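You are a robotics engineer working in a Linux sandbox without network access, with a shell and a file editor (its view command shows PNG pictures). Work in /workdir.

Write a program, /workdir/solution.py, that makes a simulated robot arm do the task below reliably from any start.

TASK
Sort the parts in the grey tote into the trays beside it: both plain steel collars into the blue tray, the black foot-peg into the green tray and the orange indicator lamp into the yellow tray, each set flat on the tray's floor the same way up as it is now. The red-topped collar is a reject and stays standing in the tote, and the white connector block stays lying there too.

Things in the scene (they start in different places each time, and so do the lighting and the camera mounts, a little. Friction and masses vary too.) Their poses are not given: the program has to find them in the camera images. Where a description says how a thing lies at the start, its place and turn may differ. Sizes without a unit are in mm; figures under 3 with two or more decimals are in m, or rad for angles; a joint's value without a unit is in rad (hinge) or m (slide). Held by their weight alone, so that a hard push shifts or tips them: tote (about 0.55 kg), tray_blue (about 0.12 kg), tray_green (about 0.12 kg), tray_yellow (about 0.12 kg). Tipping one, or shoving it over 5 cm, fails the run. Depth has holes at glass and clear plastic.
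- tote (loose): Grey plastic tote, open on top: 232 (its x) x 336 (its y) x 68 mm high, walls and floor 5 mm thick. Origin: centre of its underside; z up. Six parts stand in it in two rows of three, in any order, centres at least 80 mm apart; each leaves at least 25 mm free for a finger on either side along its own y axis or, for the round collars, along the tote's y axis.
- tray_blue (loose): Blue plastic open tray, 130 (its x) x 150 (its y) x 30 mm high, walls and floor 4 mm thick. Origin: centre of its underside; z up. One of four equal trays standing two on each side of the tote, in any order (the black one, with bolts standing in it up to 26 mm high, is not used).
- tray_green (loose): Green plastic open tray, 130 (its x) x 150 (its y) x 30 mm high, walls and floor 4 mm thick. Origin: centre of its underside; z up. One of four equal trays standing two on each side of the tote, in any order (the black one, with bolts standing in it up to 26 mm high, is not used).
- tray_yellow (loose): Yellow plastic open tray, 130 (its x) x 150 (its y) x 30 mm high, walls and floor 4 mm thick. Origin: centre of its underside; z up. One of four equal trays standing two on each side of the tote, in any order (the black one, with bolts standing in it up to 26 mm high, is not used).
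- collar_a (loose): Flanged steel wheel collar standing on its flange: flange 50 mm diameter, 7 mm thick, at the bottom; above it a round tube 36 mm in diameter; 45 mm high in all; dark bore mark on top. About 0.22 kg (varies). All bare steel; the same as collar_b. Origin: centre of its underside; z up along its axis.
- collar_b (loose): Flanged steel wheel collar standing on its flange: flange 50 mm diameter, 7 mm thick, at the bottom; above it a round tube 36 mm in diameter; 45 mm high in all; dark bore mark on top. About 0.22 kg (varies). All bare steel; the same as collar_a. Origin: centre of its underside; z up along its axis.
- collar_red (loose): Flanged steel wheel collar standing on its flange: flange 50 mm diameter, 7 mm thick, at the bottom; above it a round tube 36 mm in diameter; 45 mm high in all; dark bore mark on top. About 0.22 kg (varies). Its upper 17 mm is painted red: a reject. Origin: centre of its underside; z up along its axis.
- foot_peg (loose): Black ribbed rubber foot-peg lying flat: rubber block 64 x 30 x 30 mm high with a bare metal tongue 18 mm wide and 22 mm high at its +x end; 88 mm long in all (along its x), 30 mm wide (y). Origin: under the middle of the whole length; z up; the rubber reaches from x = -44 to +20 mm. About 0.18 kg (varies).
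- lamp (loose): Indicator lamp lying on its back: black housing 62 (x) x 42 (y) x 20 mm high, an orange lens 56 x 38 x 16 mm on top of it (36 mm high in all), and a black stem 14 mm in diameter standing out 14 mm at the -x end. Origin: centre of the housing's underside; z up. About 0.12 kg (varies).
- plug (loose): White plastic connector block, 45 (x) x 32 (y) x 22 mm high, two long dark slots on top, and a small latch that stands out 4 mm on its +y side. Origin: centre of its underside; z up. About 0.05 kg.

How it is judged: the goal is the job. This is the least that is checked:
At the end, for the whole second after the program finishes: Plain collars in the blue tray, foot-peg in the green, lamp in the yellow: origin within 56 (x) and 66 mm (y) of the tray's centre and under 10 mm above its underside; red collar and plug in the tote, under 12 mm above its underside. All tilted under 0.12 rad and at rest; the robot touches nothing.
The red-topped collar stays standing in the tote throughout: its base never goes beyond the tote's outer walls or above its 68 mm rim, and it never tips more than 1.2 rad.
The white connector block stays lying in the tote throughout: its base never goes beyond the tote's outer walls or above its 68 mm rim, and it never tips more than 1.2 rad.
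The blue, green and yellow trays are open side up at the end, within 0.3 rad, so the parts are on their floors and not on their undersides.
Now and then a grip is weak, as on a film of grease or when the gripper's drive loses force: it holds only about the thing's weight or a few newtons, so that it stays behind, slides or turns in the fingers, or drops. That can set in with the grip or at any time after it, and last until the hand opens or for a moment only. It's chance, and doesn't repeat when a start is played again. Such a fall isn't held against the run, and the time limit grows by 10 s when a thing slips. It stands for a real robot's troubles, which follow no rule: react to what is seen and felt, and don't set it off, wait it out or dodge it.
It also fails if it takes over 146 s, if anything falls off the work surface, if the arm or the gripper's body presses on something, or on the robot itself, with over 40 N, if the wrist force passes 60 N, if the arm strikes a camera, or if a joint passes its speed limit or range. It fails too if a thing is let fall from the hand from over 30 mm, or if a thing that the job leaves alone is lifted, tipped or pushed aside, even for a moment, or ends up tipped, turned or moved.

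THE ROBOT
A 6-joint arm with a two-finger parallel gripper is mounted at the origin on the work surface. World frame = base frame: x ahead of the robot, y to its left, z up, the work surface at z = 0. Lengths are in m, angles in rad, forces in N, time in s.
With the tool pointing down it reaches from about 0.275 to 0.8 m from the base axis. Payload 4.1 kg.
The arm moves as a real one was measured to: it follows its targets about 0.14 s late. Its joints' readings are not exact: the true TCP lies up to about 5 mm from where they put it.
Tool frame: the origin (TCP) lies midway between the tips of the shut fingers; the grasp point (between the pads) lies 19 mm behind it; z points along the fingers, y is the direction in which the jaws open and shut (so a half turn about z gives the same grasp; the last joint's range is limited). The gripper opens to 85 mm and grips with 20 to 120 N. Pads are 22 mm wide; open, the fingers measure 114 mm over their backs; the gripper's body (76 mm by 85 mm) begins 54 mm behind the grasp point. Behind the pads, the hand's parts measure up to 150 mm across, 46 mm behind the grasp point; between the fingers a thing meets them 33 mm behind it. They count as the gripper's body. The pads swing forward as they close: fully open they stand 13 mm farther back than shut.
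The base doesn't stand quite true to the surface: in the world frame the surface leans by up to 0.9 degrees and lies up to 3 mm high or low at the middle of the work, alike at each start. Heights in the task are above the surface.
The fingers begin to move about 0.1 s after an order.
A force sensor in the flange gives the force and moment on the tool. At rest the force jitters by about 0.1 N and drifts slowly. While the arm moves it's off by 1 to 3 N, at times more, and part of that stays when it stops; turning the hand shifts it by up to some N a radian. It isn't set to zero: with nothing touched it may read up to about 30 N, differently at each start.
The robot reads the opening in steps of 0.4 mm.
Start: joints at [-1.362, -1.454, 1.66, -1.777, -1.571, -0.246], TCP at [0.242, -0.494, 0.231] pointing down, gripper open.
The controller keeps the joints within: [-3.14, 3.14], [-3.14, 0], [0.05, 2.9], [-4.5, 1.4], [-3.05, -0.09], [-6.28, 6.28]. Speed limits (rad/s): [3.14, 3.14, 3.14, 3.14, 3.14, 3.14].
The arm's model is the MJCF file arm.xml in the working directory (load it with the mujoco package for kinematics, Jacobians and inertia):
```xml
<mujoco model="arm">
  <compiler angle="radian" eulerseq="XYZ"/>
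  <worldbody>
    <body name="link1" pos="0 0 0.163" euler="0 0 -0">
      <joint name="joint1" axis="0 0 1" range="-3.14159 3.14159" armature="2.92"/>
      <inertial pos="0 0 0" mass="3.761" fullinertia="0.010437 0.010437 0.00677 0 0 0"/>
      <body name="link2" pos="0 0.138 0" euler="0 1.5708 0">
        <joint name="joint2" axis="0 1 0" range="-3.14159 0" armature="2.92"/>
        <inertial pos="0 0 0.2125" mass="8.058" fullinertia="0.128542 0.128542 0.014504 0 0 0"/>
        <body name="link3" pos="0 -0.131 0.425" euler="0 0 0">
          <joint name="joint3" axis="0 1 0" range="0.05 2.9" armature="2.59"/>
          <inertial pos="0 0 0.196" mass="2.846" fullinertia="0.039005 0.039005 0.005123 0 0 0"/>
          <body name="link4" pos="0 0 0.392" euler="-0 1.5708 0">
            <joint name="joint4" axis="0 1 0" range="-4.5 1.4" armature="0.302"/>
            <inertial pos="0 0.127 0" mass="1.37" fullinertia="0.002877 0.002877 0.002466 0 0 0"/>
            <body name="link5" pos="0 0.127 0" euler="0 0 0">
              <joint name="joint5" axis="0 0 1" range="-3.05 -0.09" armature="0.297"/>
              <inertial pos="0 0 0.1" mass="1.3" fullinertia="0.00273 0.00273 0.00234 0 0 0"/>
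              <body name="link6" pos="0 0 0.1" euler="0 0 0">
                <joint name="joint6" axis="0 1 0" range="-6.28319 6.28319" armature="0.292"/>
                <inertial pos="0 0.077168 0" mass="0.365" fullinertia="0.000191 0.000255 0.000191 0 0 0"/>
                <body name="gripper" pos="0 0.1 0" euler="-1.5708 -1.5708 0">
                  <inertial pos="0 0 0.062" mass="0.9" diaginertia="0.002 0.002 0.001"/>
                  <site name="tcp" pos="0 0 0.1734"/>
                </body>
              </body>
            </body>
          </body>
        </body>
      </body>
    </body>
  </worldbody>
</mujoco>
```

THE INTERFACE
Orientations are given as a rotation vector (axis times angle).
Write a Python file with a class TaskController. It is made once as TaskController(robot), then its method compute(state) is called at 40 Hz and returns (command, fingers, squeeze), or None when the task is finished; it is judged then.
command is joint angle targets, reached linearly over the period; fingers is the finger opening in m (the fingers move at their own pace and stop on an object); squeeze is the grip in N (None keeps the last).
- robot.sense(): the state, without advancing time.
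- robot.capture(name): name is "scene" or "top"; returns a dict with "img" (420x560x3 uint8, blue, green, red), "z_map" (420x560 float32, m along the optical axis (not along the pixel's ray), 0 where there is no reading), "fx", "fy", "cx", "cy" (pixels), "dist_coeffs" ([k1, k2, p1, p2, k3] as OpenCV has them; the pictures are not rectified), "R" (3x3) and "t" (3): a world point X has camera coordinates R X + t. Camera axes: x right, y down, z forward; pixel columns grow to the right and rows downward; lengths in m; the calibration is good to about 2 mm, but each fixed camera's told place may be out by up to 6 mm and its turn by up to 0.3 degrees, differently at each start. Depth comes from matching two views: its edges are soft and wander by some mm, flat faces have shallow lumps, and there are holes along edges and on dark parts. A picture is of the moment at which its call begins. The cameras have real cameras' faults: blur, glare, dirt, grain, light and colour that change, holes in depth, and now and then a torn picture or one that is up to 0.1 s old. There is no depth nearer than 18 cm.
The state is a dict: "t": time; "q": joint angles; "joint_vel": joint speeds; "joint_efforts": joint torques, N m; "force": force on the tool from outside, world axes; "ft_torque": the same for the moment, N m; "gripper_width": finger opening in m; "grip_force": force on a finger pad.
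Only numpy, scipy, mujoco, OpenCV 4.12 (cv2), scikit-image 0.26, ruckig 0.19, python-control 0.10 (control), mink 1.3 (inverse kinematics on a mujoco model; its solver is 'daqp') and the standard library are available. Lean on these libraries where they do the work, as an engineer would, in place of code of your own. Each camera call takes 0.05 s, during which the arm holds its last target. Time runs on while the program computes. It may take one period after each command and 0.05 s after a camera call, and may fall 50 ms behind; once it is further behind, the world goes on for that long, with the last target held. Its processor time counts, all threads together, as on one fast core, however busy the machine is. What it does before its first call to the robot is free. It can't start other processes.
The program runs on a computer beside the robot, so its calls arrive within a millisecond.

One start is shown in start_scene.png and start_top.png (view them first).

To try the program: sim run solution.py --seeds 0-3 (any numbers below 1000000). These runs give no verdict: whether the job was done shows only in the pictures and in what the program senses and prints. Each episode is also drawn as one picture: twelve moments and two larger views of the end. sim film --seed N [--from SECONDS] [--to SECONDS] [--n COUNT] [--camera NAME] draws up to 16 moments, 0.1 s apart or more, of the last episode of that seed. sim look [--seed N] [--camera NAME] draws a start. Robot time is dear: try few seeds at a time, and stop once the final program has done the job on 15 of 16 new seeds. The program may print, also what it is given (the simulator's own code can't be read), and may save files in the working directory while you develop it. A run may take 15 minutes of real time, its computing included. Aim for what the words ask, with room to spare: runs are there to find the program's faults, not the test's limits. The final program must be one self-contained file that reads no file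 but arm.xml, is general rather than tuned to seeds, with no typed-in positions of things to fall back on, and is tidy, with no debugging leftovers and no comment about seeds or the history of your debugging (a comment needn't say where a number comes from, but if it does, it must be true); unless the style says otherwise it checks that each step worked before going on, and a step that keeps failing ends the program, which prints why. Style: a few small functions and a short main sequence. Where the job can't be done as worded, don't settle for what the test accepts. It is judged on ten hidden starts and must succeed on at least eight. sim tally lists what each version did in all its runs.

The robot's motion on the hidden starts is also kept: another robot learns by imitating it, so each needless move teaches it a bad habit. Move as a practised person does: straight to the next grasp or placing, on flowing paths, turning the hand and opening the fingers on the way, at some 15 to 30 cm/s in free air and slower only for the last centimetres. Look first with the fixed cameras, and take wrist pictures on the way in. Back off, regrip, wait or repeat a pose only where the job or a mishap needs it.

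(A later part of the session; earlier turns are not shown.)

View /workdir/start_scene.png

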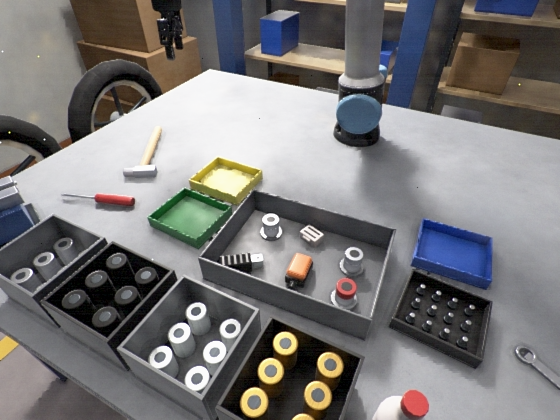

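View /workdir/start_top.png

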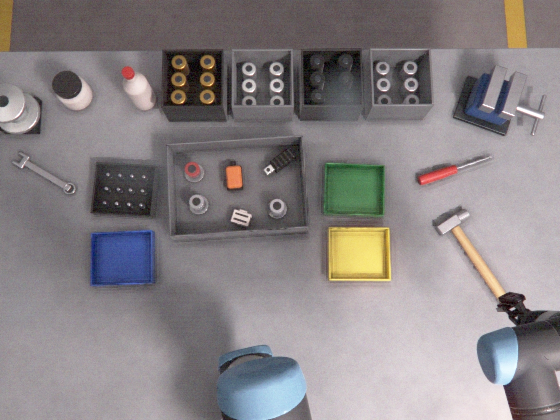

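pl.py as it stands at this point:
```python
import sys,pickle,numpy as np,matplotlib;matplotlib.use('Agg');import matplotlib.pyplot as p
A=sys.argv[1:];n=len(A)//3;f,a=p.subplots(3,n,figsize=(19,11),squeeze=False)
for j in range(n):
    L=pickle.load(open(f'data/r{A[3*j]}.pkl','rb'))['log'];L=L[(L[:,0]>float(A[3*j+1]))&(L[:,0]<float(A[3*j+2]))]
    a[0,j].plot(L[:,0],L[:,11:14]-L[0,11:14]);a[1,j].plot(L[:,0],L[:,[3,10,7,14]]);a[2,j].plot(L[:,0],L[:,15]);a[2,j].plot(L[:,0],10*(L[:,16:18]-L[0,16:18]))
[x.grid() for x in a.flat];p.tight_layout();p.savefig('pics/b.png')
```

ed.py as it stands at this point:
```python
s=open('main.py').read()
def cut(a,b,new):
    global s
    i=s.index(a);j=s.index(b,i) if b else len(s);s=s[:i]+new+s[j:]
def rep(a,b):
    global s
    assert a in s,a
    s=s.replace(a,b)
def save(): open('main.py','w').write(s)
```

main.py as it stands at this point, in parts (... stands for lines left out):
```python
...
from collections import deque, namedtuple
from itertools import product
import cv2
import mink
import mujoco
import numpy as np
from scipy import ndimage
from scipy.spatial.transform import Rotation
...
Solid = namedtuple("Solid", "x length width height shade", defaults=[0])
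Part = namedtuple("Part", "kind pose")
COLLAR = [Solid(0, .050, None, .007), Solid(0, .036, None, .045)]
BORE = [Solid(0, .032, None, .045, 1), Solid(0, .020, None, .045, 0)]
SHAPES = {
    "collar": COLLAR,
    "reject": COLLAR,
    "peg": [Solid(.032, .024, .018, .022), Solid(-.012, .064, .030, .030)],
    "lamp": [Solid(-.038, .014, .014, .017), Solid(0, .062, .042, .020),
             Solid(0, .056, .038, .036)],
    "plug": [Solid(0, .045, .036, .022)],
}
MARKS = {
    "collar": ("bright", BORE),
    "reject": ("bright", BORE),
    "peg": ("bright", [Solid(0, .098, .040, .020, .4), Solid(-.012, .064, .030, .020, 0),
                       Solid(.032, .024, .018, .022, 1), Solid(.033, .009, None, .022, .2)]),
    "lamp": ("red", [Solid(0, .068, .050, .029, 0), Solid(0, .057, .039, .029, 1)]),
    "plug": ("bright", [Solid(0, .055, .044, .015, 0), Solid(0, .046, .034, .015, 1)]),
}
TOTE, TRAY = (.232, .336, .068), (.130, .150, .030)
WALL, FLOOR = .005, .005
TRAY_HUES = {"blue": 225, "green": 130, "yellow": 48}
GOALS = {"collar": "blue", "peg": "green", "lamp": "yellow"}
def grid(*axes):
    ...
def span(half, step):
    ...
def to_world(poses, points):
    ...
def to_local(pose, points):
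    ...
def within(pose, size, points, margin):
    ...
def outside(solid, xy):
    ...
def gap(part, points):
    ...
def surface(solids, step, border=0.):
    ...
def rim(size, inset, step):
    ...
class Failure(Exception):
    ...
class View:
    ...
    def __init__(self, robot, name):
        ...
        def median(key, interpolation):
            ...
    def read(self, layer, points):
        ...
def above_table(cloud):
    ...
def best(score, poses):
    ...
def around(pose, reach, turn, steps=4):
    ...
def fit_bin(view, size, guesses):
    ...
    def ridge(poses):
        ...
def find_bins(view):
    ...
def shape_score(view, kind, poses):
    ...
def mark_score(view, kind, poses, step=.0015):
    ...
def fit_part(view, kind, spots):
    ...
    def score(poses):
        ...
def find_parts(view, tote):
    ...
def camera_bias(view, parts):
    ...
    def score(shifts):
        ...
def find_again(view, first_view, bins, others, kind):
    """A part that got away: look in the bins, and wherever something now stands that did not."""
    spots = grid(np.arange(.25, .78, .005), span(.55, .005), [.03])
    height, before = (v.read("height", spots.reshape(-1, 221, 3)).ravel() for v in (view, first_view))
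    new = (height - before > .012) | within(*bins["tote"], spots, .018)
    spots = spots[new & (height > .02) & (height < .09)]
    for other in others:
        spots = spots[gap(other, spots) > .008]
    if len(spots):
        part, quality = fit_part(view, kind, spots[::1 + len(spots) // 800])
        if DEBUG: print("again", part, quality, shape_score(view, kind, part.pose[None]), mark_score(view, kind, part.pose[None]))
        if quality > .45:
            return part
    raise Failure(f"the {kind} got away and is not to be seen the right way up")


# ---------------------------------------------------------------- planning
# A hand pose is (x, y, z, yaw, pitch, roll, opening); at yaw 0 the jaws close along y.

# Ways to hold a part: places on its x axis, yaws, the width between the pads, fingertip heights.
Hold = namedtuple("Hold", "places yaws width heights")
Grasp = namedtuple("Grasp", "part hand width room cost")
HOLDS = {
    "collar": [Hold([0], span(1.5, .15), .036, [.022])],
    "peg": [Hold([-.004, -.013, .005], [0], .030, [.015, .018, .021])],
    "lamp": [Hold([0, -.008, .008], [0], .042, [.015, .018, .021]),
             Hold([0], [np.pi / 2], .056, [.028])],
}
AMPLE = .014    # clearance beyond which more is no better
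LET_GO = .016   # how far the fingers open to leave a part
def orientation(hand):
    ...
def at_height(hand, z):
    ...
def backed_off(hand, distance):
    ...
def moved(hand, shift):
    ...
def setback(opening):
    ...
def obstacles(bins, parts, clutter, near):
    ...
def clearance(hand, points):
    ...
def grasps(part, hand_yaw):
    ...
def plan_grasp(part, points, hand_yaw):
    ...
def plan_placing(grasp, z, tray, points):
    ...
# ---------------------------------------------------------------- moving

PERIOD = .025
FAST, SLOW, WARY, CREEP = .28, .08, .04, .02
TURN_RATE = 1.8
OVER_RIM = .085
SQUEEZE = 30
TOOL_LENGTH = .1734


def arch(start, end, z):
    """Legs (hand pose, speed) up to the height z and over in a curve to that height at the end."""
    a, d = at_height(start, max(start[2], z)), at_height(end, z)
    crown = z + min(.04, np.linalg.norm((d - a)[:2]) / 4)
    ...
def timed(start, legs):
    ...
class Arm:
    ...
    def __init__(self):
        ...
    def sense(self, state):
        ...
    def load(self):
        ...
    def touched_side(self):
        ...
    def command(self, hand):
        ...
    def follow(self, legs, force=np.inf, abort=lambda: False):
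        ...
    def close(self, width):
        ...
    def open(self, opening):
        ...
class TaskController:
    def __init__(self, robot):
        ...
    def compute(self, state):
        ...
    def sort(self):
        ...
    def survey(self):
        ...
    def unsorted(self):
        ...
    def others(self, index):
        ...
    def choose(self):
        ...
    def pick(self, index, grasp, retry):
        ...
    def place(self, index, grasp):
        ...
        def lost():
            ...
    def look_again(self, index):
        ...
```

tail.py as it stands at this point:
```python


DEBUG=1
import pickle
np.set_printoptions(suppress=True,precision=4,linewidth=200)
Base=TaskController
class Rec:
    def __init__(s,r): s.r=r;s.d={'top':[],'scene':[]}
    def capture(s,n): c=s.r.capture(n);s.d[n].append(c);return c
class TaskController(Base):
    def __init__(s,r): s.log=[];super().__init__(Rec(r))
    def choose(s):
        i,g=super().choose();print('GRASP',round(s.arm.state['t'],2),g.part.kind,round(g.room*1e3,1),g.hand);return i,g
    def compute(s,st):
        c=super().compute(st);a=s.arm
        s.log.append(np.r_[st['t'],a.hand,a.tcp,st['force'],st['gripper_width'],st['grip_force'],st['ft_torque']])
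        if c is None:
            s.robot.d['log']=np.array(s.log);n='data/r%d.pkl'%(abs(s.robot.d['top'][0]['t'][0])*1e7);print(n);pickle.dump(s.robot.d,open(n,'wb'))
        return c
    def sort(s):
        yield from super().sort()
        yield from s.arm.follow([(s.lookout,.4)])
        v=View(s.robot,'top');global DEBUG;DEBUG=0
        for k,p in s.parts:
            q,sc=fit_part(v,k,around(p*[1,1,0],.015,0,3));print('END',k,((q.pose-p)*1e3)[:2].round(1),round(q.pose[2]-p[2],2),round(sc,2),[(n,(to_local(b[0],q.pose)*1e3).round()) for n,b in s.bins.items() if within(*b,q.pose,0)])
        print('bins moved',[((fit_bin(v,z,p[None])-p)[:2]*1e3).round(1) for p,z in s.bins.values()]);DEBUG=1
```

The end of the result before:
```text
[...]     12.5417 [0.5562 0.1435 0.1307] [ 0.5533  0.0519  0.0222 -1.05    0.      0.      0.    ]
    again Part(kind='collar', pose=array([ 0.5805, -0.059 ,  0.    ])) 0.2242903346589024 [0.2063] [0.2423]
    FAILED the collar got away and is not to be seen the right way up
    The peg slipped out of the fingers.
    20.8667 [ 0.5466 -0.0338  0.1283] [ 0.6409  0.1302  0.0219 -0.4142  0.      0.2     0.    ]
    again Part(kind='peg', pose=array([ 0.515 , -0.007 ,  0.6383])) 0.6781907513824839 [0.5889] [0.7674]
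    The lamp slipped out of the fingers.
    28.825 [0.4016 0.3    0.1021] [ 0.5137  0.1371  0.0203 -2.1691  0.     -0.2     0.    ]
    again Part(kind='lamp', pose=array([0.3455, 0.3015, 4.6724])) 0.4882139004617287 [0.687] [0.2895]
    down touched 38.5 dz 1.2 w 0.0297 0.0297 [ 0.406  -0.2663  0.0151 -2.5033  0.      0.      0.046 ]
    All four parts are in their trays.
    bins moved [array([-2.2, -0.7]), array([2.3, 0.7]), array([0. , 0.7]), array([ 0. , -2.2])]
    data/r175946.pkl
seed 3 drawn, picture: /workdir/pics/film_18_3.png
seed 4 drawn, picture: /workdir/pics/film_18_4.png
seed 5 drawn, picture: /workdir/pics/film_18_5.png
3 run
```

```bash
cd /workdir; cat > v4.py <<'E'
import pickle,cv2,sys,numpy as np
cols=[]
for n in sys.argv[1:]:
    T=pickle.load(open(f'data/r{n}.pkl','rb'))['top'][::3]
    idx=[min(i,len(T)-1) for i in(0,1,2,3,99)]
    cols.append(np.vstack([cv2.resize(T[i]['img'][115:310,105:450],None,fx=1.9,fy=1.9,interpolation=cv2.INTER_CUBIC) for i in idx]))
cv2.imwrite('pics/a.png',np.hstack(cols))
E
python3 v4.py 137339 117202 175946; python3 pl.py 137339 3.8 5.6 137339 29.5 33.5 117202 15.5 18 175946 3.5 5.2
```

View /workdir/pics/a.png

View /workdir/pics/b.png

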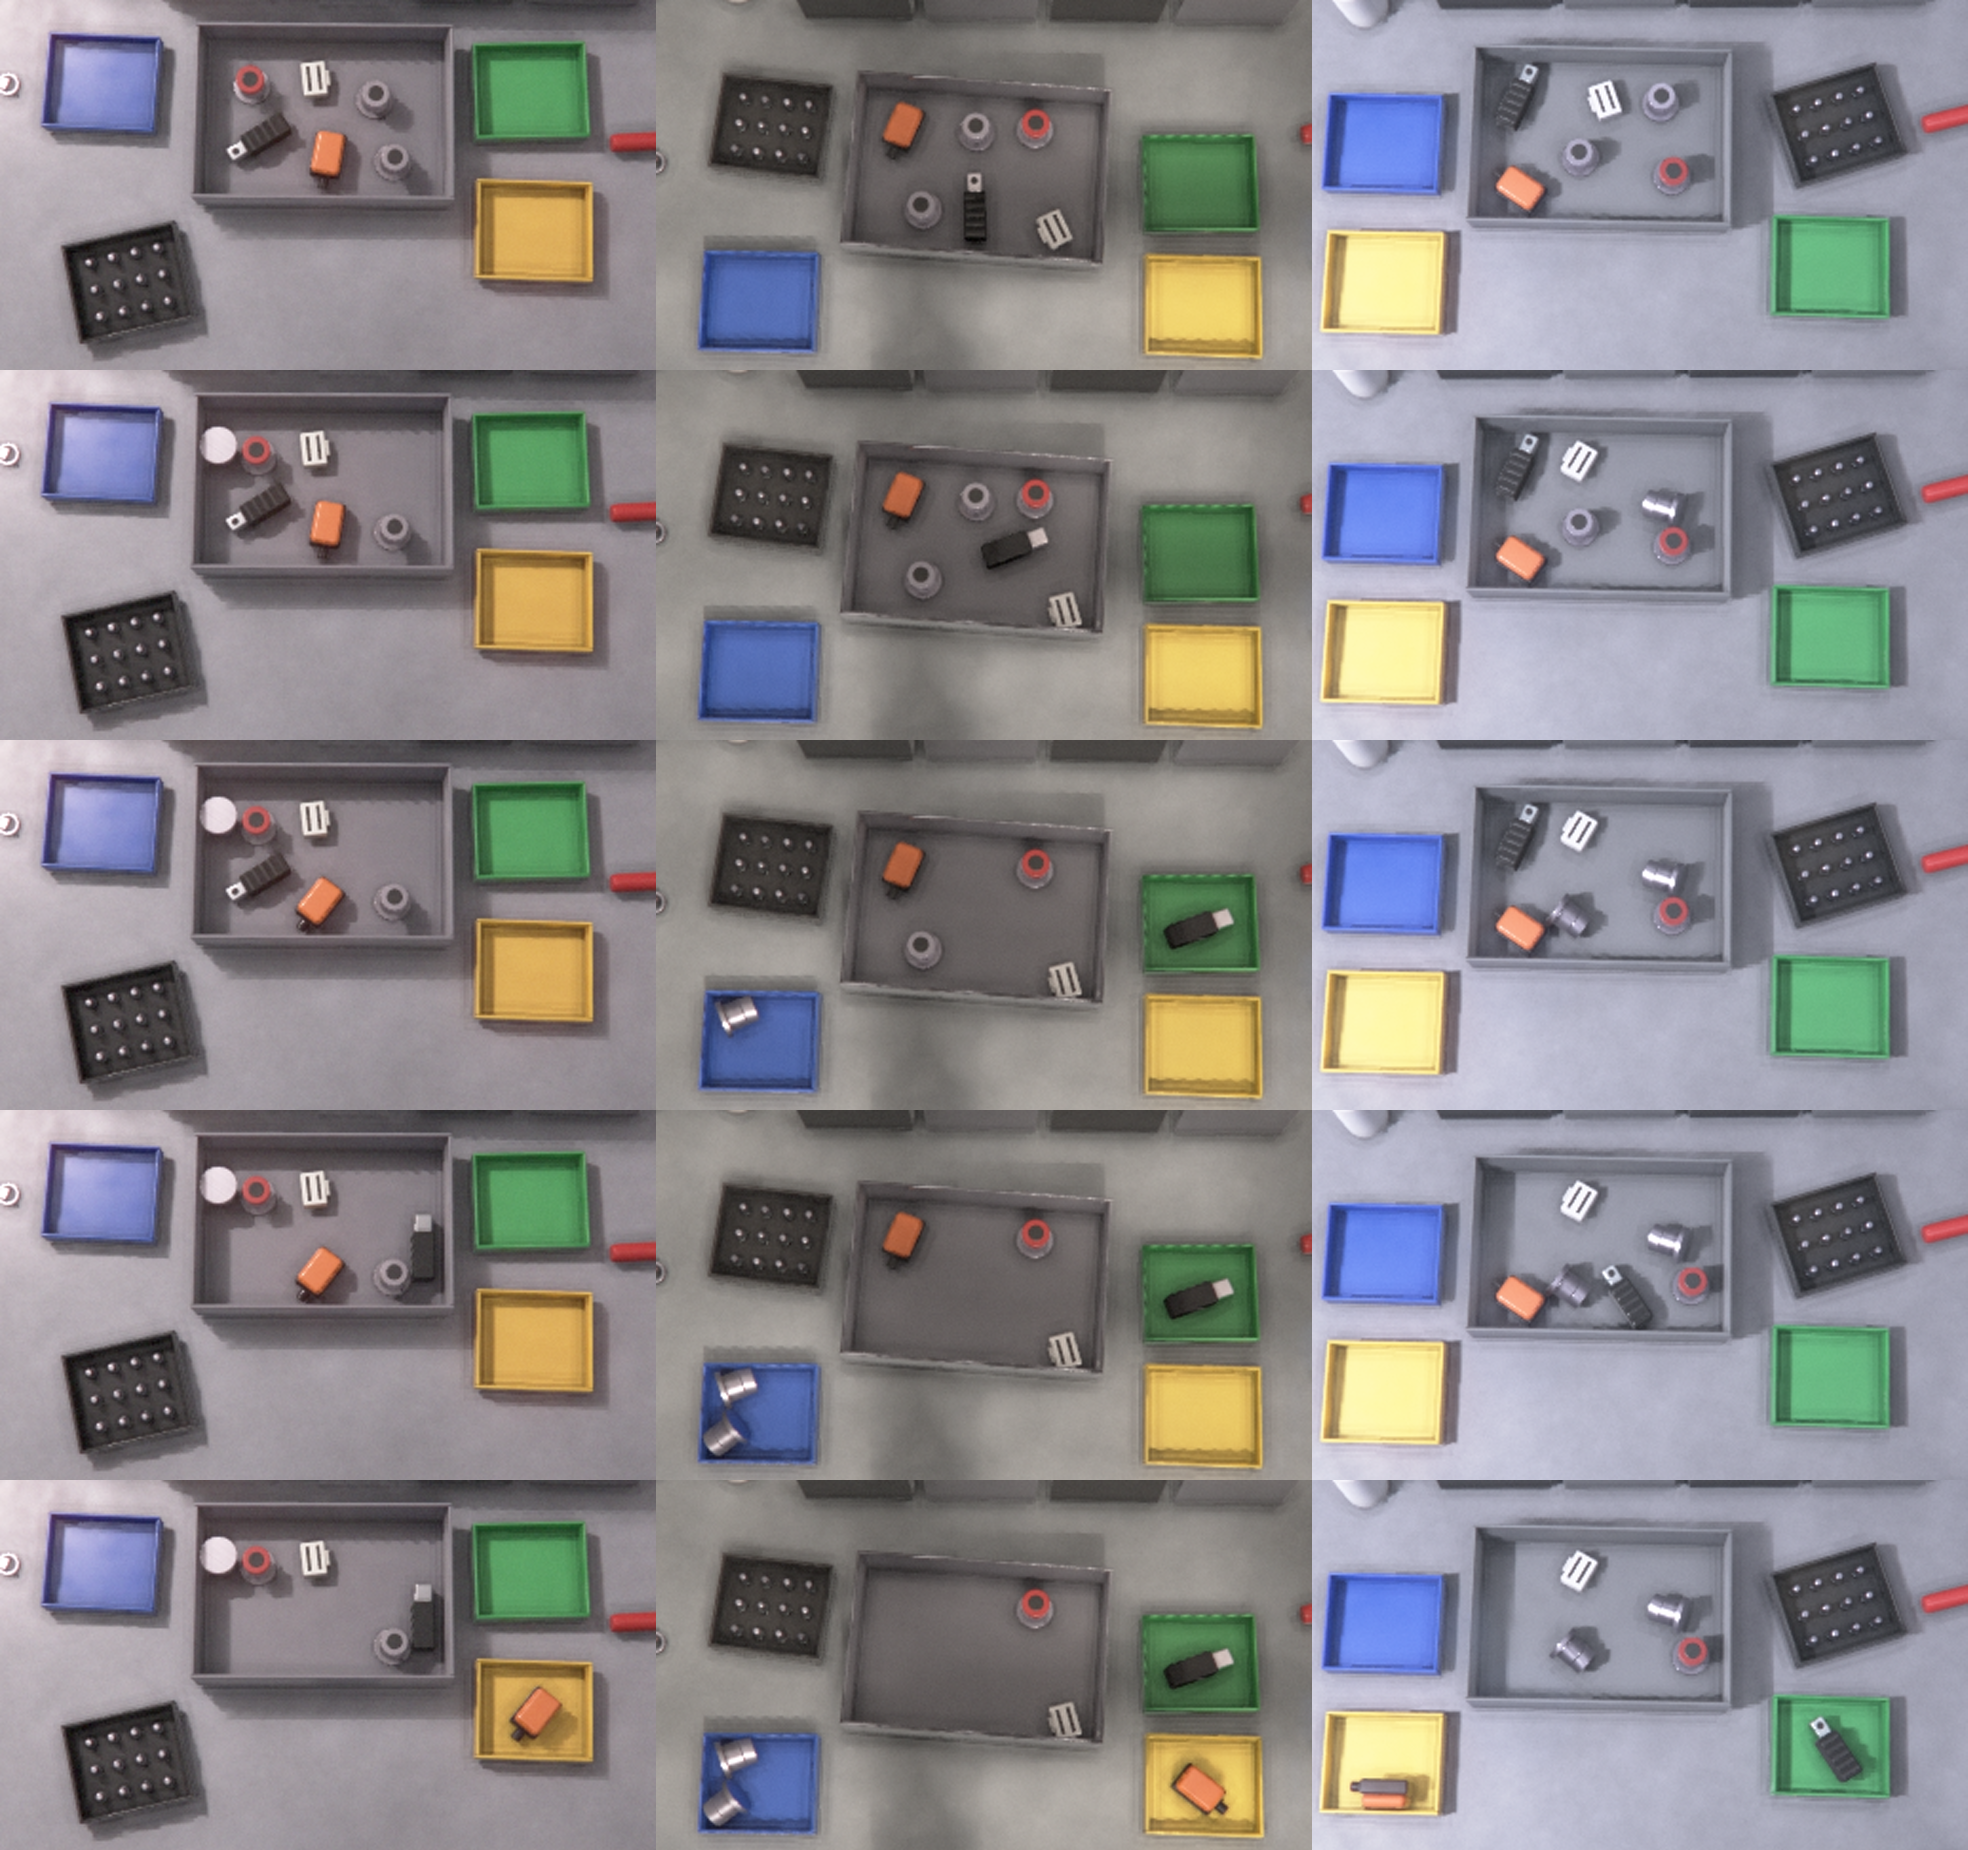

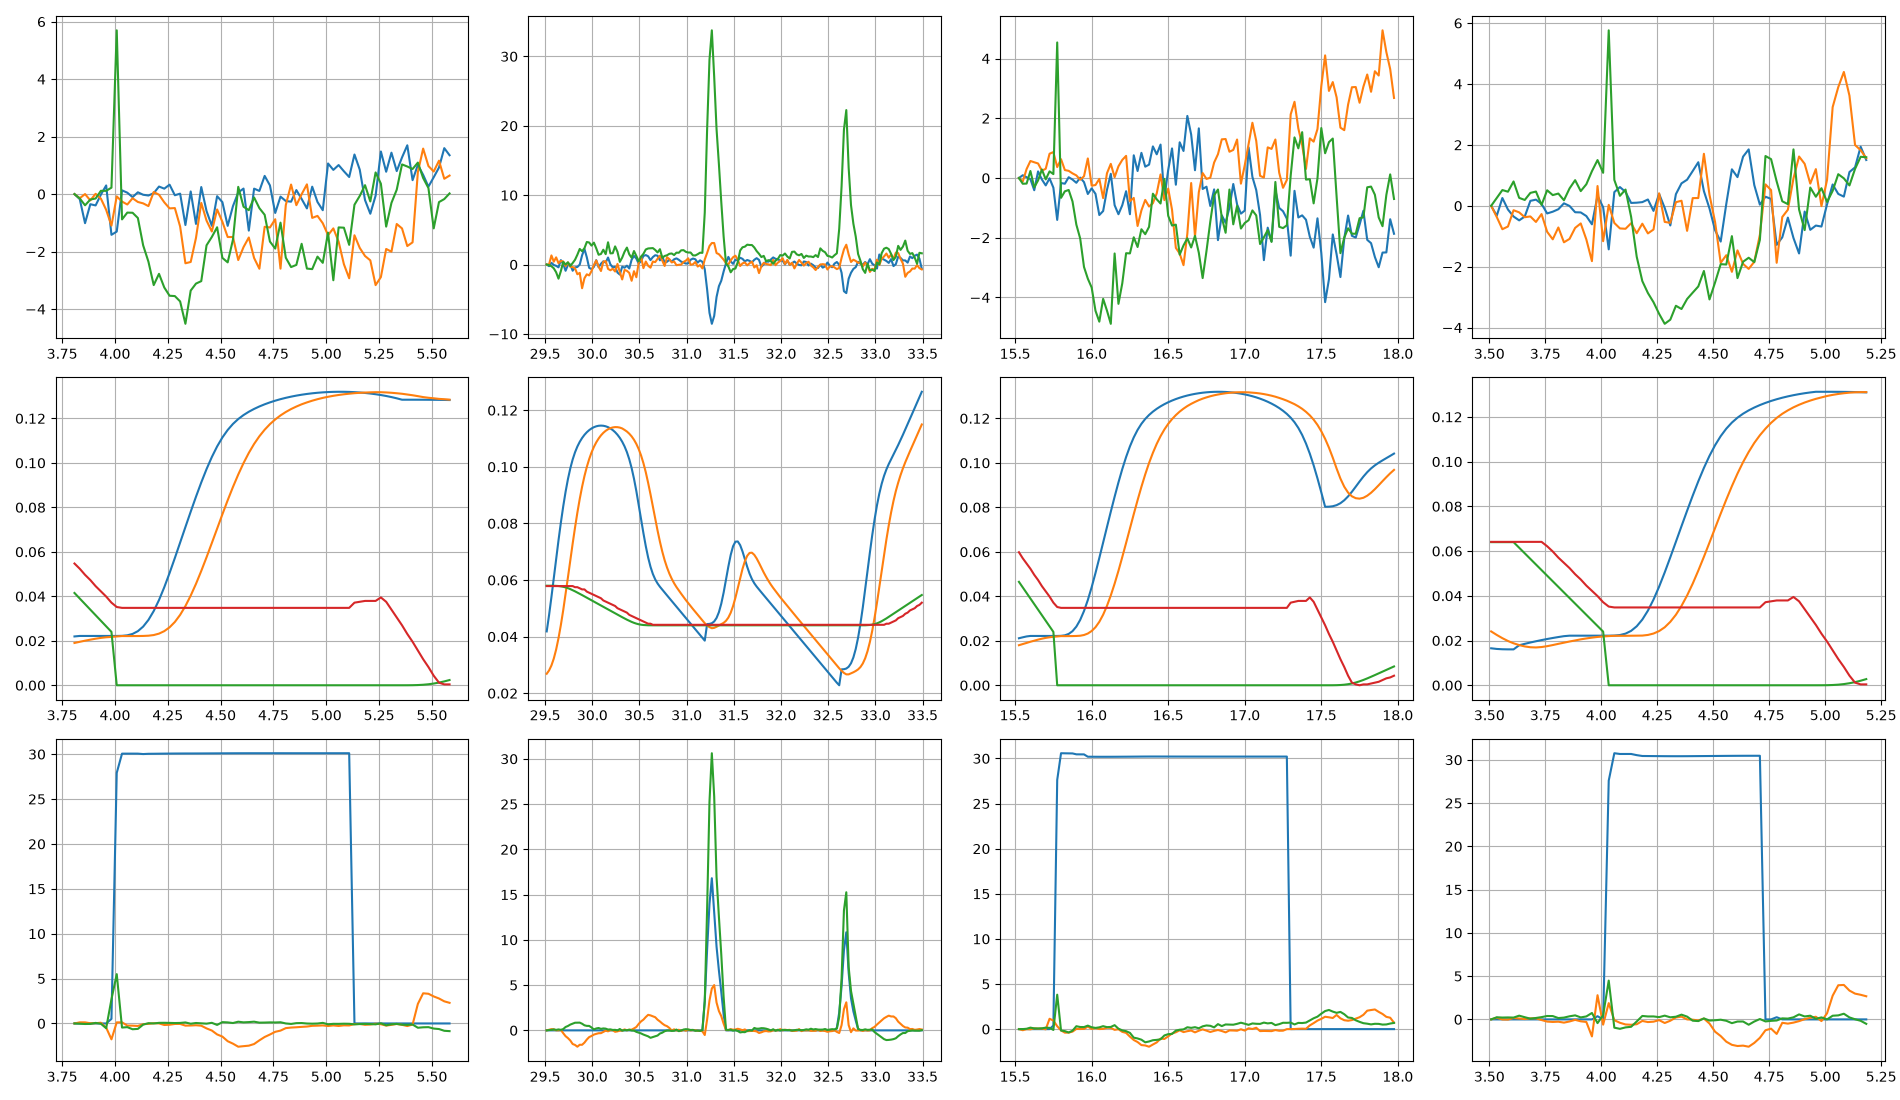

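```bash
cd /workdir; for n in 137339 117202 175946; do cp data/r$n.pkl data/drop$n.pkl; done; python3 - <<'E'
from ed import *
rep('.036, [.022])]','.036, [.022, .030])]')
rep('TOOL_LENGTH = .1734','TOOL_LENGTH = .26')
save()
t=open('tail.py').read()
t=t.replace("        yield from s.arm.follow([(s.lookout,.4)])","""        if s.spot is not None:
            h=moved(np.r_[s.spot[:4],0,0,0],s.bias);yield from s.arm.follow(arch(s.arm.hand,h,.1)+[(at_height(h,.03),FAST),(at_height(h,.014),SLOW),(at_height(h,-.005),CREEP)],6);print('FLOOR',s.arm.tcp)
            yield from s.arm.follow([(at_height(h,.13),FAST)])
        yield from s.arm.follow([(s.lookout,.4)])""").replace("i,g=super().choose();","i,g=super().choose();s.spot=g.hand if g.part.kind=='collar' and PROBE else getattr(s,'spot',None);").replace("DEBUG=1\nimport","DEBUG=1;PROBE=1\nimport")
open('tail.py','w').write(t)
E
cat main.py tail.py > dev.py; sim run dev.py --seeds 6-15 | cut -c1-130
```

```text
seed 6: ran (29.22 s, 0.3 s of it while the program computed)
  peaks (forces smoothed over 0.04 s; joint_speed as a share of its limit): {'wrist_N': 25.31, 'joint_speed': 0.35}
  printed:
    scene [0.0037 0.0007 0.    ] 0.8168252494267328
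    GRASP 0.0 collar 12.2 [ 0.4906 -0.1264  0.024  -0.75    0.      0.      0.064 ]
    down touched 6.43 dz -3.8 w 0.0348 0.0348 [ 0.5624  0.246   0.0302 -1.05    0.      0.      0.052 ]
    GRASP 6.58 collar 14.0 [ 0.4937  0.091   0.024  -1.35    0.      0.      0.064 ]
    down touched 11.16 dz -3.0 w 0.0348 0.0348 [ 0.5396  0.3065  0.0302 -1.5     0.      0.      0.052 ]
    GRASP 11.31 lamp 14.0 [ 0.5902  0.0457  0.0154 -2.9574  0.      0.      0.084 ]
    down touched 16.43 dz 0.1 w 0.0551 0.0551 [ 0.5663 -0.2993  0.0253 -2.9574  0.      0.      0.072 ]
    GRASP 16.58 peg 8.6 [ 0.5774 -0.1341  0.0178 -3.2416  0.      0.1     0.0514]
    down touched 21.26 dz 4.7 w 0.0289 0.0289 [ 0.3664 -0.3126  0.0199 -3.2416  0.      0.      0.046 ]
    All four parts are in their trays.
    FLOOR [0.4958 0.0914 0.0017]
    END lamp [-0.5 -2.5] 0.0 0.73 [('yellow', array([-0., -3.]))]
    END reject [0.  0.5] 0.0 0.81 [('tote', array([ 48., -36.]))]
    END collar [1.5 3.5] 0.3 0.77 [('blue', array([ 13., -26.]))]
    END collar [4. 0.] 0.15 0.68 [('blue', array([-8., 30.]))]
    END peg [-2.  -4.5] 0.03 0.66 [('green', array([-2., -4.]))]
    END plug [-0.5 -0.5] 0.04 0.6 [('tote', array([-28.,  -1.]))]
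    bins moved [array([2.2, 0.7]), array([-0.7,  0.7]), array([-1.5, -0.7]), array([-0.8,  0.8])]
    data/r343993.pkl
seed 7: ran (30.45 s, 0.3 s of it while the program computed)
  peaks (forces smoothed over 0.04 s; joint_speed as a share of its limit): {'wrist_N': 17.94, 'joint_speed': 0.34}
  printed:
    scene [-0.006   0.0045  0.    ] 0.8426770293447655
    GRASP 0.0 lamp 11.7 [ 0.5103 -0.07    0.0137 -1.0125  0.     -0.2     0.07  ]
    down touched 6.24 dz 5.7 w 0.0411 0.0411 [ 0.4033  0.2919  0.0165 -1.0125  0.      0.      0.058 ]
    GRASP 6.39 collar 13.1 [ 0.6332  0.105   0.016  -0.3     0.      0.      0.064 ]
    down touched 11.82 dz 3.3 w 0.0348 0.0348 [ 0.4131 -0.2374  0.0222 -1.05    0.      0.      0.052 ]
    GRASP 11.97 collar 14.0 [ 0.634  -0.0586  0.024  -0.3     0.      0.      0.064 ]
    down touched 17.04 dz 3.2 w 0.0348 0.0348 [ 0.3909 -0.2981  0.0302 -1.05    0.      0.      0.052 ]
    GRASP 17.19 peg 14.0 [0.6145 0.0199 0.0105 0.4642 0.     0.     0.058 ]
    down touched 22.67 dz -1.6 w 0.0289 0.0289 [0.5616 0.3009 0.0157 0.4642 0.     0.     0.046 ]
    All four parts are in their trays.
    FLOOR [ 0.6314 -0.0565  0.0001]
    END lamp [-2.5 -0.5] -0.03 0.81 [('yellow', array([-2., -1.]))]
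    END reject [ 0.5 -0.5] 0.0 0.81 [('tote', array([-34.,  80.]))]
    END collar [-0.5  0. ] 0.75 0.82 [('blue', array([-12., -30.]))]
    END collar [-0.5 -1.5] 0.75 0.74 [('blue', array([11., 29.]))]
    END peg [0.5 0. ] -0.02 0.63 [('green', array([ 0., -0.]))]
    END plug [ 1.5 -0.5] 0.02 0.66 [('tote', array([-51.,   4.]))]
    bins moved [array([-1.5,  0. ]), array([0. , 0.7]), array([-1.5, -0.7]), array([ 0.8, -0.8])]
    data/r174575.pkl
seed 8: ran (29.8 s, 0.3 s of it while the program computed)
  peaks (forces smoothed over 0.04 s; joint_speed as a share of its limit): {'wrist_N': 21.5, 'joint_speed': 0.52}
  printed:
    scene [0.0075 0.0045 0.    ] 0.8176428416897106
    GRASP 0.0 collar 13.3 [ 0.4988 -0.0931  0.024  -0.6     0.      0.      0.064 ]
    down touched 6.41 dz -1.2 w 0.0348 0.0348 [ 0.3998  0.247   0.0302 -1.05    0.      0.      0.052 ]
    GRASP 6.56 collar 14.0 [ 0.5838  0.119   0.024  -1.05    0.      0.      0.064 ]
    down touched 11.31 dz 1.0 w 0.0348 0.0348 [ 0.3782  0.308   0.0302 -1.05    0.      0.      0.052 ]
    GRASP 11.46 peg 14.0 [0.4827 0.0074 0.0105 0.14   0.     0.     0.058 ]
    down touched 16.63 dz 1.0 w 0.0293 0.0293 [ 0.3915 -0.2798  0.0157  0.14    0.      0.      0.046 ]
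    GRASP 16.78 lamp 10.0 [ 0.6026 -0.0962  0.0148 -0.1442  0.     -0.2     0.066 ]
    down touched 21.68 dz 7.0 w 0.0411 0.0411 [ 0.5698 -0.289   0.0163 -0.1442  0.      0.      0.058 ]
    All four parts are in their trays.
    FLOOR [0.5878 0.1213 0.0002]
    END lamp [-2.  -5.5] 3.03 0.79 [('yellow', array([-2., -6.]))]
    END reject [1.  0.5] 0.0 0.79 [('tote', array([-61., 106.]))]
    END collar [3.5 5. ] 0.0 0.81 [('blue', array([-9., 35.]))]
    END collar [2.5 4.5] 0.45 0.79 [('blue', array([ 14., -25.]))]
    END peg [-2.  -6.5] -0.07 0.72 [('green', array([-2., -6.]))]
    END plug [0.5 0. ] -0.04 0.52 [('tote', array([ 37., -22.]))]
    bins moved [array([ 0. , -0.7]), array([0.7, 0.7]), array([ 0.8, -1.5]), array([0. , 1.5])]
    data/r497914.pkl
seed 9: ran (28.17 s, 0.28 s of it while the program computed)
  peaks (forces smoothed over 0.04 s; joint_speed as a share of its limit): {'wrist_N': 26.5, 'joint_speed': 0.64}
  printed:
    scene [-0.0083  0.0015  0.    ] 0.8582747467288403
    GRASP 0.0 peg 14.0 [ 0.5768 -0.0759  0.0105 -2.0991  0.      0.      0.058 ]
    down touched 6.03 dz -1.5 w 0.0293 0.0293 [ 0.6173 -0.2512  0.0157 -2.0991  0.      0.      0.046 ]
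    GRASP 6.17 collar 14.0 [ 0.6514 -0.0637  0.016  -3.1416  0.      0.      0.064 ]
    down touched 10.85 dz 2.8 w 0.0348 0.0348 [ 0.4318 -0.2324  0.0222 -1.6416  0.      0.      0.052 ]
    GRASP 11.0 collar 14.0 [ 0.5507  0.0955  0.016  -2.3916  0.      0.      0.064 ]
    down touched 16.68 dz 2.2 w 0.0352 0.0352 [ 0.4037 -0.2906  0.0222 -1.6416  0.      0.      0.052 ]
    GRASP 16.82 lamp 7.3 [ 0.6538  0.1286  0.0158 -1.4808  0.      0.2     0.062 ]
    The lamp touched down early; pressing it flat.
    down touched 22.98 dz 8.3 w 0.0411 0.0407 [ 0.4228  0.3161  0.0161 -1.6308  0.      0.      0.058 ]
    again Part(kind='lamp', pose=array([0.43  , 0.3155, 4.7824])) 0.37360729181045205 [0.7556] [-0.0084]
    Stopped: the lamp got away and is not to be seen the right way up.
    data/r70680.pkl
seed 10: ran (30.34 s, 0.27 s of it while the program computed)
  peaks (forces smoothed over 0.04 s; joint_speed as a share of its limit): {'wrist_N': 20.57, 'joint_speed': 0.29}
  printed:
    scene [0.0015 0.003  0.    ] 0.8557103066765145
    GRASP 0.0 lamp 12.0 [ 0.5586 -0.0182  0.014   0.3742  0.     -0.1     0.068 ]
    down touched 6.7 dz 1.8 w 0.0399 0.0395 [0.5136 0.3788 0.0184 0.3742 0.     0.     0.058 ]
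    GRASP 6.88 collar 14.0 [0.5586 0.1702 0.024  0.3    0.     0.     0.064 ]
    down touched 11.6 dz 1.4 w 0.0348 0.0348 [0.3378 0.34   0.0302 1.05   0.     0.     0.052 ]
    GRASP 11.75 collar 14.0 [0.5362 0.0715 0.016  1.05   0.     0.     0.064 ]
    down touched 17.38 dz 0.6 w 0.0352 0.0352 [0.3162 0.401  0.0222 1.05   0.     0.     0.052 ]
    GRASP 17.52 peg 12.5 [ 0.4749 -0.0201  0.0105  1.0025  0.      0.      0.058 ]
    down touched 22.88 dz -1.5 w 0.0293 0.0293 [ 0.5139 -0.1928  0.0157  1.0025  0.      0.      0.046 ]
    All four parts are in their trays.
    FLOOR [0.5371 0.073  0.0011]
    END lamp [ 2.  -0.5] 0.0 0.7 [('yellow', array([ 2., -1.]))]
    END reject [1. 0.] 0.0 0.82 [('tote', array([-49.,  36.]))]
    END collar [3. 0.] -0.75 0.83 [('blue', array([ 15., -30.]))]
    END collar [3.5 1.5] 0.0 0.78 [('blue', array([-9., 32.]))]
    END peg [ 0.5 -2. ] -0.01 0.7 [('green', array([ 0., -2.]))]
    END plug [ 1.  -0.5] -0.03 0.73 [('tote', array([-51., 111.]))]
    bins moved [array([0. , 0.7]), array([0.8, 0. ]), array([0. , 0.7]), array([1.5, 1.5])]
    data/r411054.pkl
seed 11: ran (28.88 s, 0.31 s of it while the program computed)
  peaks (forces smoothed over 0.04 s; joint_speed as a share of its limit): {'wrist_N': 26.81, 'joint_speed': 0.64}
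  printed:
    scene [ 0.0045 -0.0022  0.    ] 0.8242433421466188
    GRASP 0.0 collar 14.0 [ 0.5165 -0.1951  0.024  -1.05    0.      0.      0.064 ]
    down touched 5.41 dz -0.6 w 0.0348 0.0348 [ 0.4996 -0.3468  0.0302 -1.05    0.      0.      0.052 ]
    GRASP 5.56 lamp 13.8 [ 0.4663 -0.1215  0.0074 -1.925   0.      0.      0.07  ]
    down touched 10.51 dz 1.6 w 0.0411 0.0411 [ 0.3271 -0.4042  0.0145 -1.625   0.      0.      0.058 ]
    GRASP 10.66 collar 14.0 [ 0.4344 -0.0024  0.024  -2.5416  0.      0.      0.064 ]
    down touched 16.71 dz -1.5 w 0.0348 0.0348 [ 0.5224 -0.4072  0.0302 -2.0916  0.      0.      0.052 ]
    GRASP 16.86 peg 14.0 [ 0.5424 -0.0095  0.0161 -0.7383  0.      0.2     0.0608]
    down touched 21.78 dz 4.0 w 0.0297 0.0293 [ 0.491   0.2003  0.0189 -0.7383  0.      0.      0.046 ]
    All four parts are in their trays.
    FLOOR [ 0.4371 -0.0037  0.003 ]
    END lamp [-3.5 -0.5] 0.06 0.56 [('yellow', array([-4., -0.]))]
    END reject [ 1.5 -1. ] 0.0 0.78 [('tote', array([ 69., -21.]))]
    END collar [-3.5 -2. ] 0.0 0.79 [('blue', array([-15.,  28.]))]
    END collar [-0.5 -2. ] -0.45 0.81 [('blue', array([ 12., -32.]))]
    END peg [-3.5 -3. ] 0.03 0.75 [('green', array([-4., -3.]))]
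    END plug [0.5 0. ] 0.02 0.56 [('tote', array([-59., -99.]))]
    bins moved [array([-0.8, -0.7]), array([-0.7,  0. ]), array([3., 0.]), array([ 1.5, -0.8])]
    data/r29551.pkl
seed 12: ran (30.12 s, 0.27 s of it while the program computed)
  peaks (forces smoothed over 0.04 s; joint_speed as a share of its limit): {'wrist_N': 29.19, 'joint_speed': 0.63}
  printed:
    scene [ 0.0045 -0.0015  0.    ] 0.8477911633827011
    GRASP 0.0 collar 12.0 [ 0.6317 -0.0613  0.025  -0.6     0.      0.      0.06  ]
    down touched 6.72 dz 0.4 w 0.0348 0.0348 [ 0.4428  0.294   0.03   -1.2     0.      0.      0.052 ]
    GRASP 6.88 collar 14.0 [ 0.5311  0.1342  0.024  -0.6     0.      0.      0.064 ]
    down touched 11.45 dz -0.5 w 0.0348 0.0348 [ 0.4227  0.3555  0.0302 -1.2     0.      0.      0.052 ]
    GRASP 11.6 lamp 14.0 [0.5322 0.0515 0.0074 0.3442 0.     0.     0.07  ]
    down touched 16.98 dz -3.6 w 0.0411 0.0411 [0.6145 0.306  0.0145 0.3442 0.     0.     0.058 ]
    GRASP 17.12 peg 14.0 [ 0.6335  0.0465  0.0161  1.4208  0.     -0.2     0.0608]
    down touched 22.07 dz 7.5 w 0.0293 0.0293 [ 0.4315 -0.2563  0.0189  1.4208  0.      0.      0.046 ]
    All four parts are in their trays.
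    FLOOR [0.5336 0.1335 0.0009]
    END lamp [ 0. -1.] -0.04 0.72 [('yellow', array([ 0., -1.]))]
    END reject [-0.5  0. ] 0.0 0.77 [('tote', array([-32., -75.]))]
    END collar [5.  5.5] 0.6 0.77 [('blue', array([ 17., -24.]))]
    END collar [5.  4.5] 0.6 0.8 [('blue', array([-7., 35.]))]
    END peg [-1.5 -1.5] 0.01 0.69 [('green', array([-2., -1.]))]
    END plug [ 0.5 -0.5] 0.04 0.56 [('tote', array([ 49., 113.]))]
    bins moved [array([ 0. , -1.5]), array([-1.5, -2.3]), array([1.5, 1.5]), array([1.5, 0. ])]
    data/r255393.pkl
seed 13: ran (1.53 s, 0.08 s of it while the program computed)
  peaks (forces smoothed over 0.04 s; joint_speed as a share of its limit): {'wrist_N': 0.01, 'joint_speed': 0.0}
  printed:
    Stopped: the tote or a tray was not found.
    data/r69469.pkl
seed 14: ran (29.79 s, 0.27 s of it while the program computed)
  peaks (forces smoothed over 0.04 s; joint_speed as a share of its limit): {'wrist_N': 23.44, 'joint_speed': 0.73}
  printed:
    scene [ 0.003  -0.0015  0.    ] 0.8464152284416588
    GRASP 0.0 collar 14.0 [ 0.5041 -0.0525  0.016  -2.5416  0.      0.      0.064 ]
    down touched 6.58 dz -3.1 w 0.0352 0.0352 [ 0.5347  0.2833  0.0222 -2.0916  0.      0.      0.052 ]
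    GRASP 6.73 lamp 13.1 [ 0.6014  0.1234  0.0129 -3.0816  0.     -0.1     0.072 ]
    down touched 11.31 dz 5.2 w 0.0379 0.0379 [ 0.3784  0.3223  0.0186 -3.0816  0.      0.      0.058 ]
    GRASP 11.48 collar 13.6 [ 0.4864  0.0953  0.016  -3.2916  0.      0.      0.064 ]
    down touched 16.56 dz -3.1 w 0.0352 0.0352 [ 0.5563  0.3442  0.0222 -2.0916  0.      0.      0.052 ]
    GRASP 16.71 peg 14.0 [ 0.4911  0.0202  0.0105 -3.2858  0.      0.      0.058 ]
    down touched 21.98 dz 1.4 w 0.0293 0.0293 [ 0.375  -0.2687  0.0157 -3.2858  0.      0.      0.046 ]
    All four parts are in their trays.
    FLOOR [0.4882 0.0946 0.0018]
    END lamp [0.5 3.5] -0.02 0.79 [('yellow', array([0., 4.]))]
    END reject [ 1.  -0.5] 0.0 0.78 [('tote', array([46., -5.]))]
    END collar [0.5 2.5] -1.2 0.82 [('blue', array([13., 32.]))]
    END collar [0.  0.5] -0.45 0.81 [('blue', array([-12., -30.]))]
    END peg [-1.  0.] -0.01 0.7 [('green', array([-1.,  0.]))]
    END plug [ 0.5 -1. ] 0.02 0.64 [('tote', array([ 45., -84.]))]
    bins moved [array([0.8, 0. ]), array([ 3. , -0.7]), array([0.7, 0.7]), array([ 1.5, -1.5])]
    data/r347795.pkl
seed 15: ran (29.5 s, 0.28 s of it while the program computed)
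  peaks (forces smoothed over 0.04 s; joint_speed as a share of its limit): {'wrist_N': 18.72, 'joint_speed': 0.69}
  printed:
    scene [ 0.0022 -0.003   0.    ] 0.8432990602840403
    GRASP 0.0 collar 14.0 [ 0.4931  0.0376  0.024  -1.05    0.      0.      0.064 ]
    down touched 6.15 dz -1.4 w 0.0348 0.0348 [ 0.5382 -0.143   0.0302 -1.05    0.      0.      0.052 ]
    GRASP 6.3 peg 14.0 [ 0.5921  0.023   0.0161 -2.3691  0.      0.2     0.0608]
    down touched 11.38 dz 5.5 w 0.0293 0.0293 [ 0.3751  0.4078  0.0189 -2.3691  0.      0.      0.046 ]
    GRASP 11.53 lamp 14.0 [ 0.4898  0.2214  0.0098 -3.2516  0.     -0.1     0.0723]
    down touched 16.07 dz 0.9 w 0.0407 0.0407 [ 0.543   0.4025  0.0156 -3.2516  0.      0.      0.058 ]
    GRASP 16.23 collar 14.0 [ 0.5925  0.1401  0.016  -2.9916  0.      0.      0.064 ]
    down touched 21.5 dz 0.6 w 0.0348 0.0348 [ 0.5598 -0.204   0.0222 -1.6416  0.      0.      0.052 ]
    All four parts are in their trays.
    FLOOR [ 0.594   0.1386 -0.    ]
    END lamp [-1.5  2.5] 0.05 0.78 [('yellow', array([-1.,  3.]))]
    END reject [0.5 0.5] 0.0 0.78 [('tote', array([-50.,  -5.]))]
    END collar [ 2. -4.] -1.35 0.79 [('blue', array([ 14., -34.]))]
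    END collar [1.  1.5] 0.0 0.8 [('blue', array([-11.,  32.]))]
    END peg [-1.   3.5] -0.02 0.72 [('green', array([-1.,  4.]))]
    END plug [0. 1.] 0.07 0.58 [('tote', array([76., 93.]))]
    bins moved [array([0.8, 0.8]), array([-2.3, -1.5]), array([1.5, 1.5]), array([0.8, 0.8])]
    data/r96130.pkl
seed 6 drawn, picture: /workdir/pics/film_28_6.png
seed 7 drawn, picture: /workdir/pics/film_28_7.png
seed 8 drawn, picture: /workdir/pics/film_28_8.png
seed 9 drawn, picture: /workdir/pics/film_28_9.png
seed 10 drawn, picture: /workdir/pics/film_28_10.png
seed 11 drawn, picture: /workdir/pics/film_28_11.png
seed 12 drawn, picture: /workdir/pics/film_28_12.png
seed 14 drawn, picture: /workdir/pics/film_28_14.png
seed 15 drawn, picture: /workdir/pics/film_28_15.png
10 run
```

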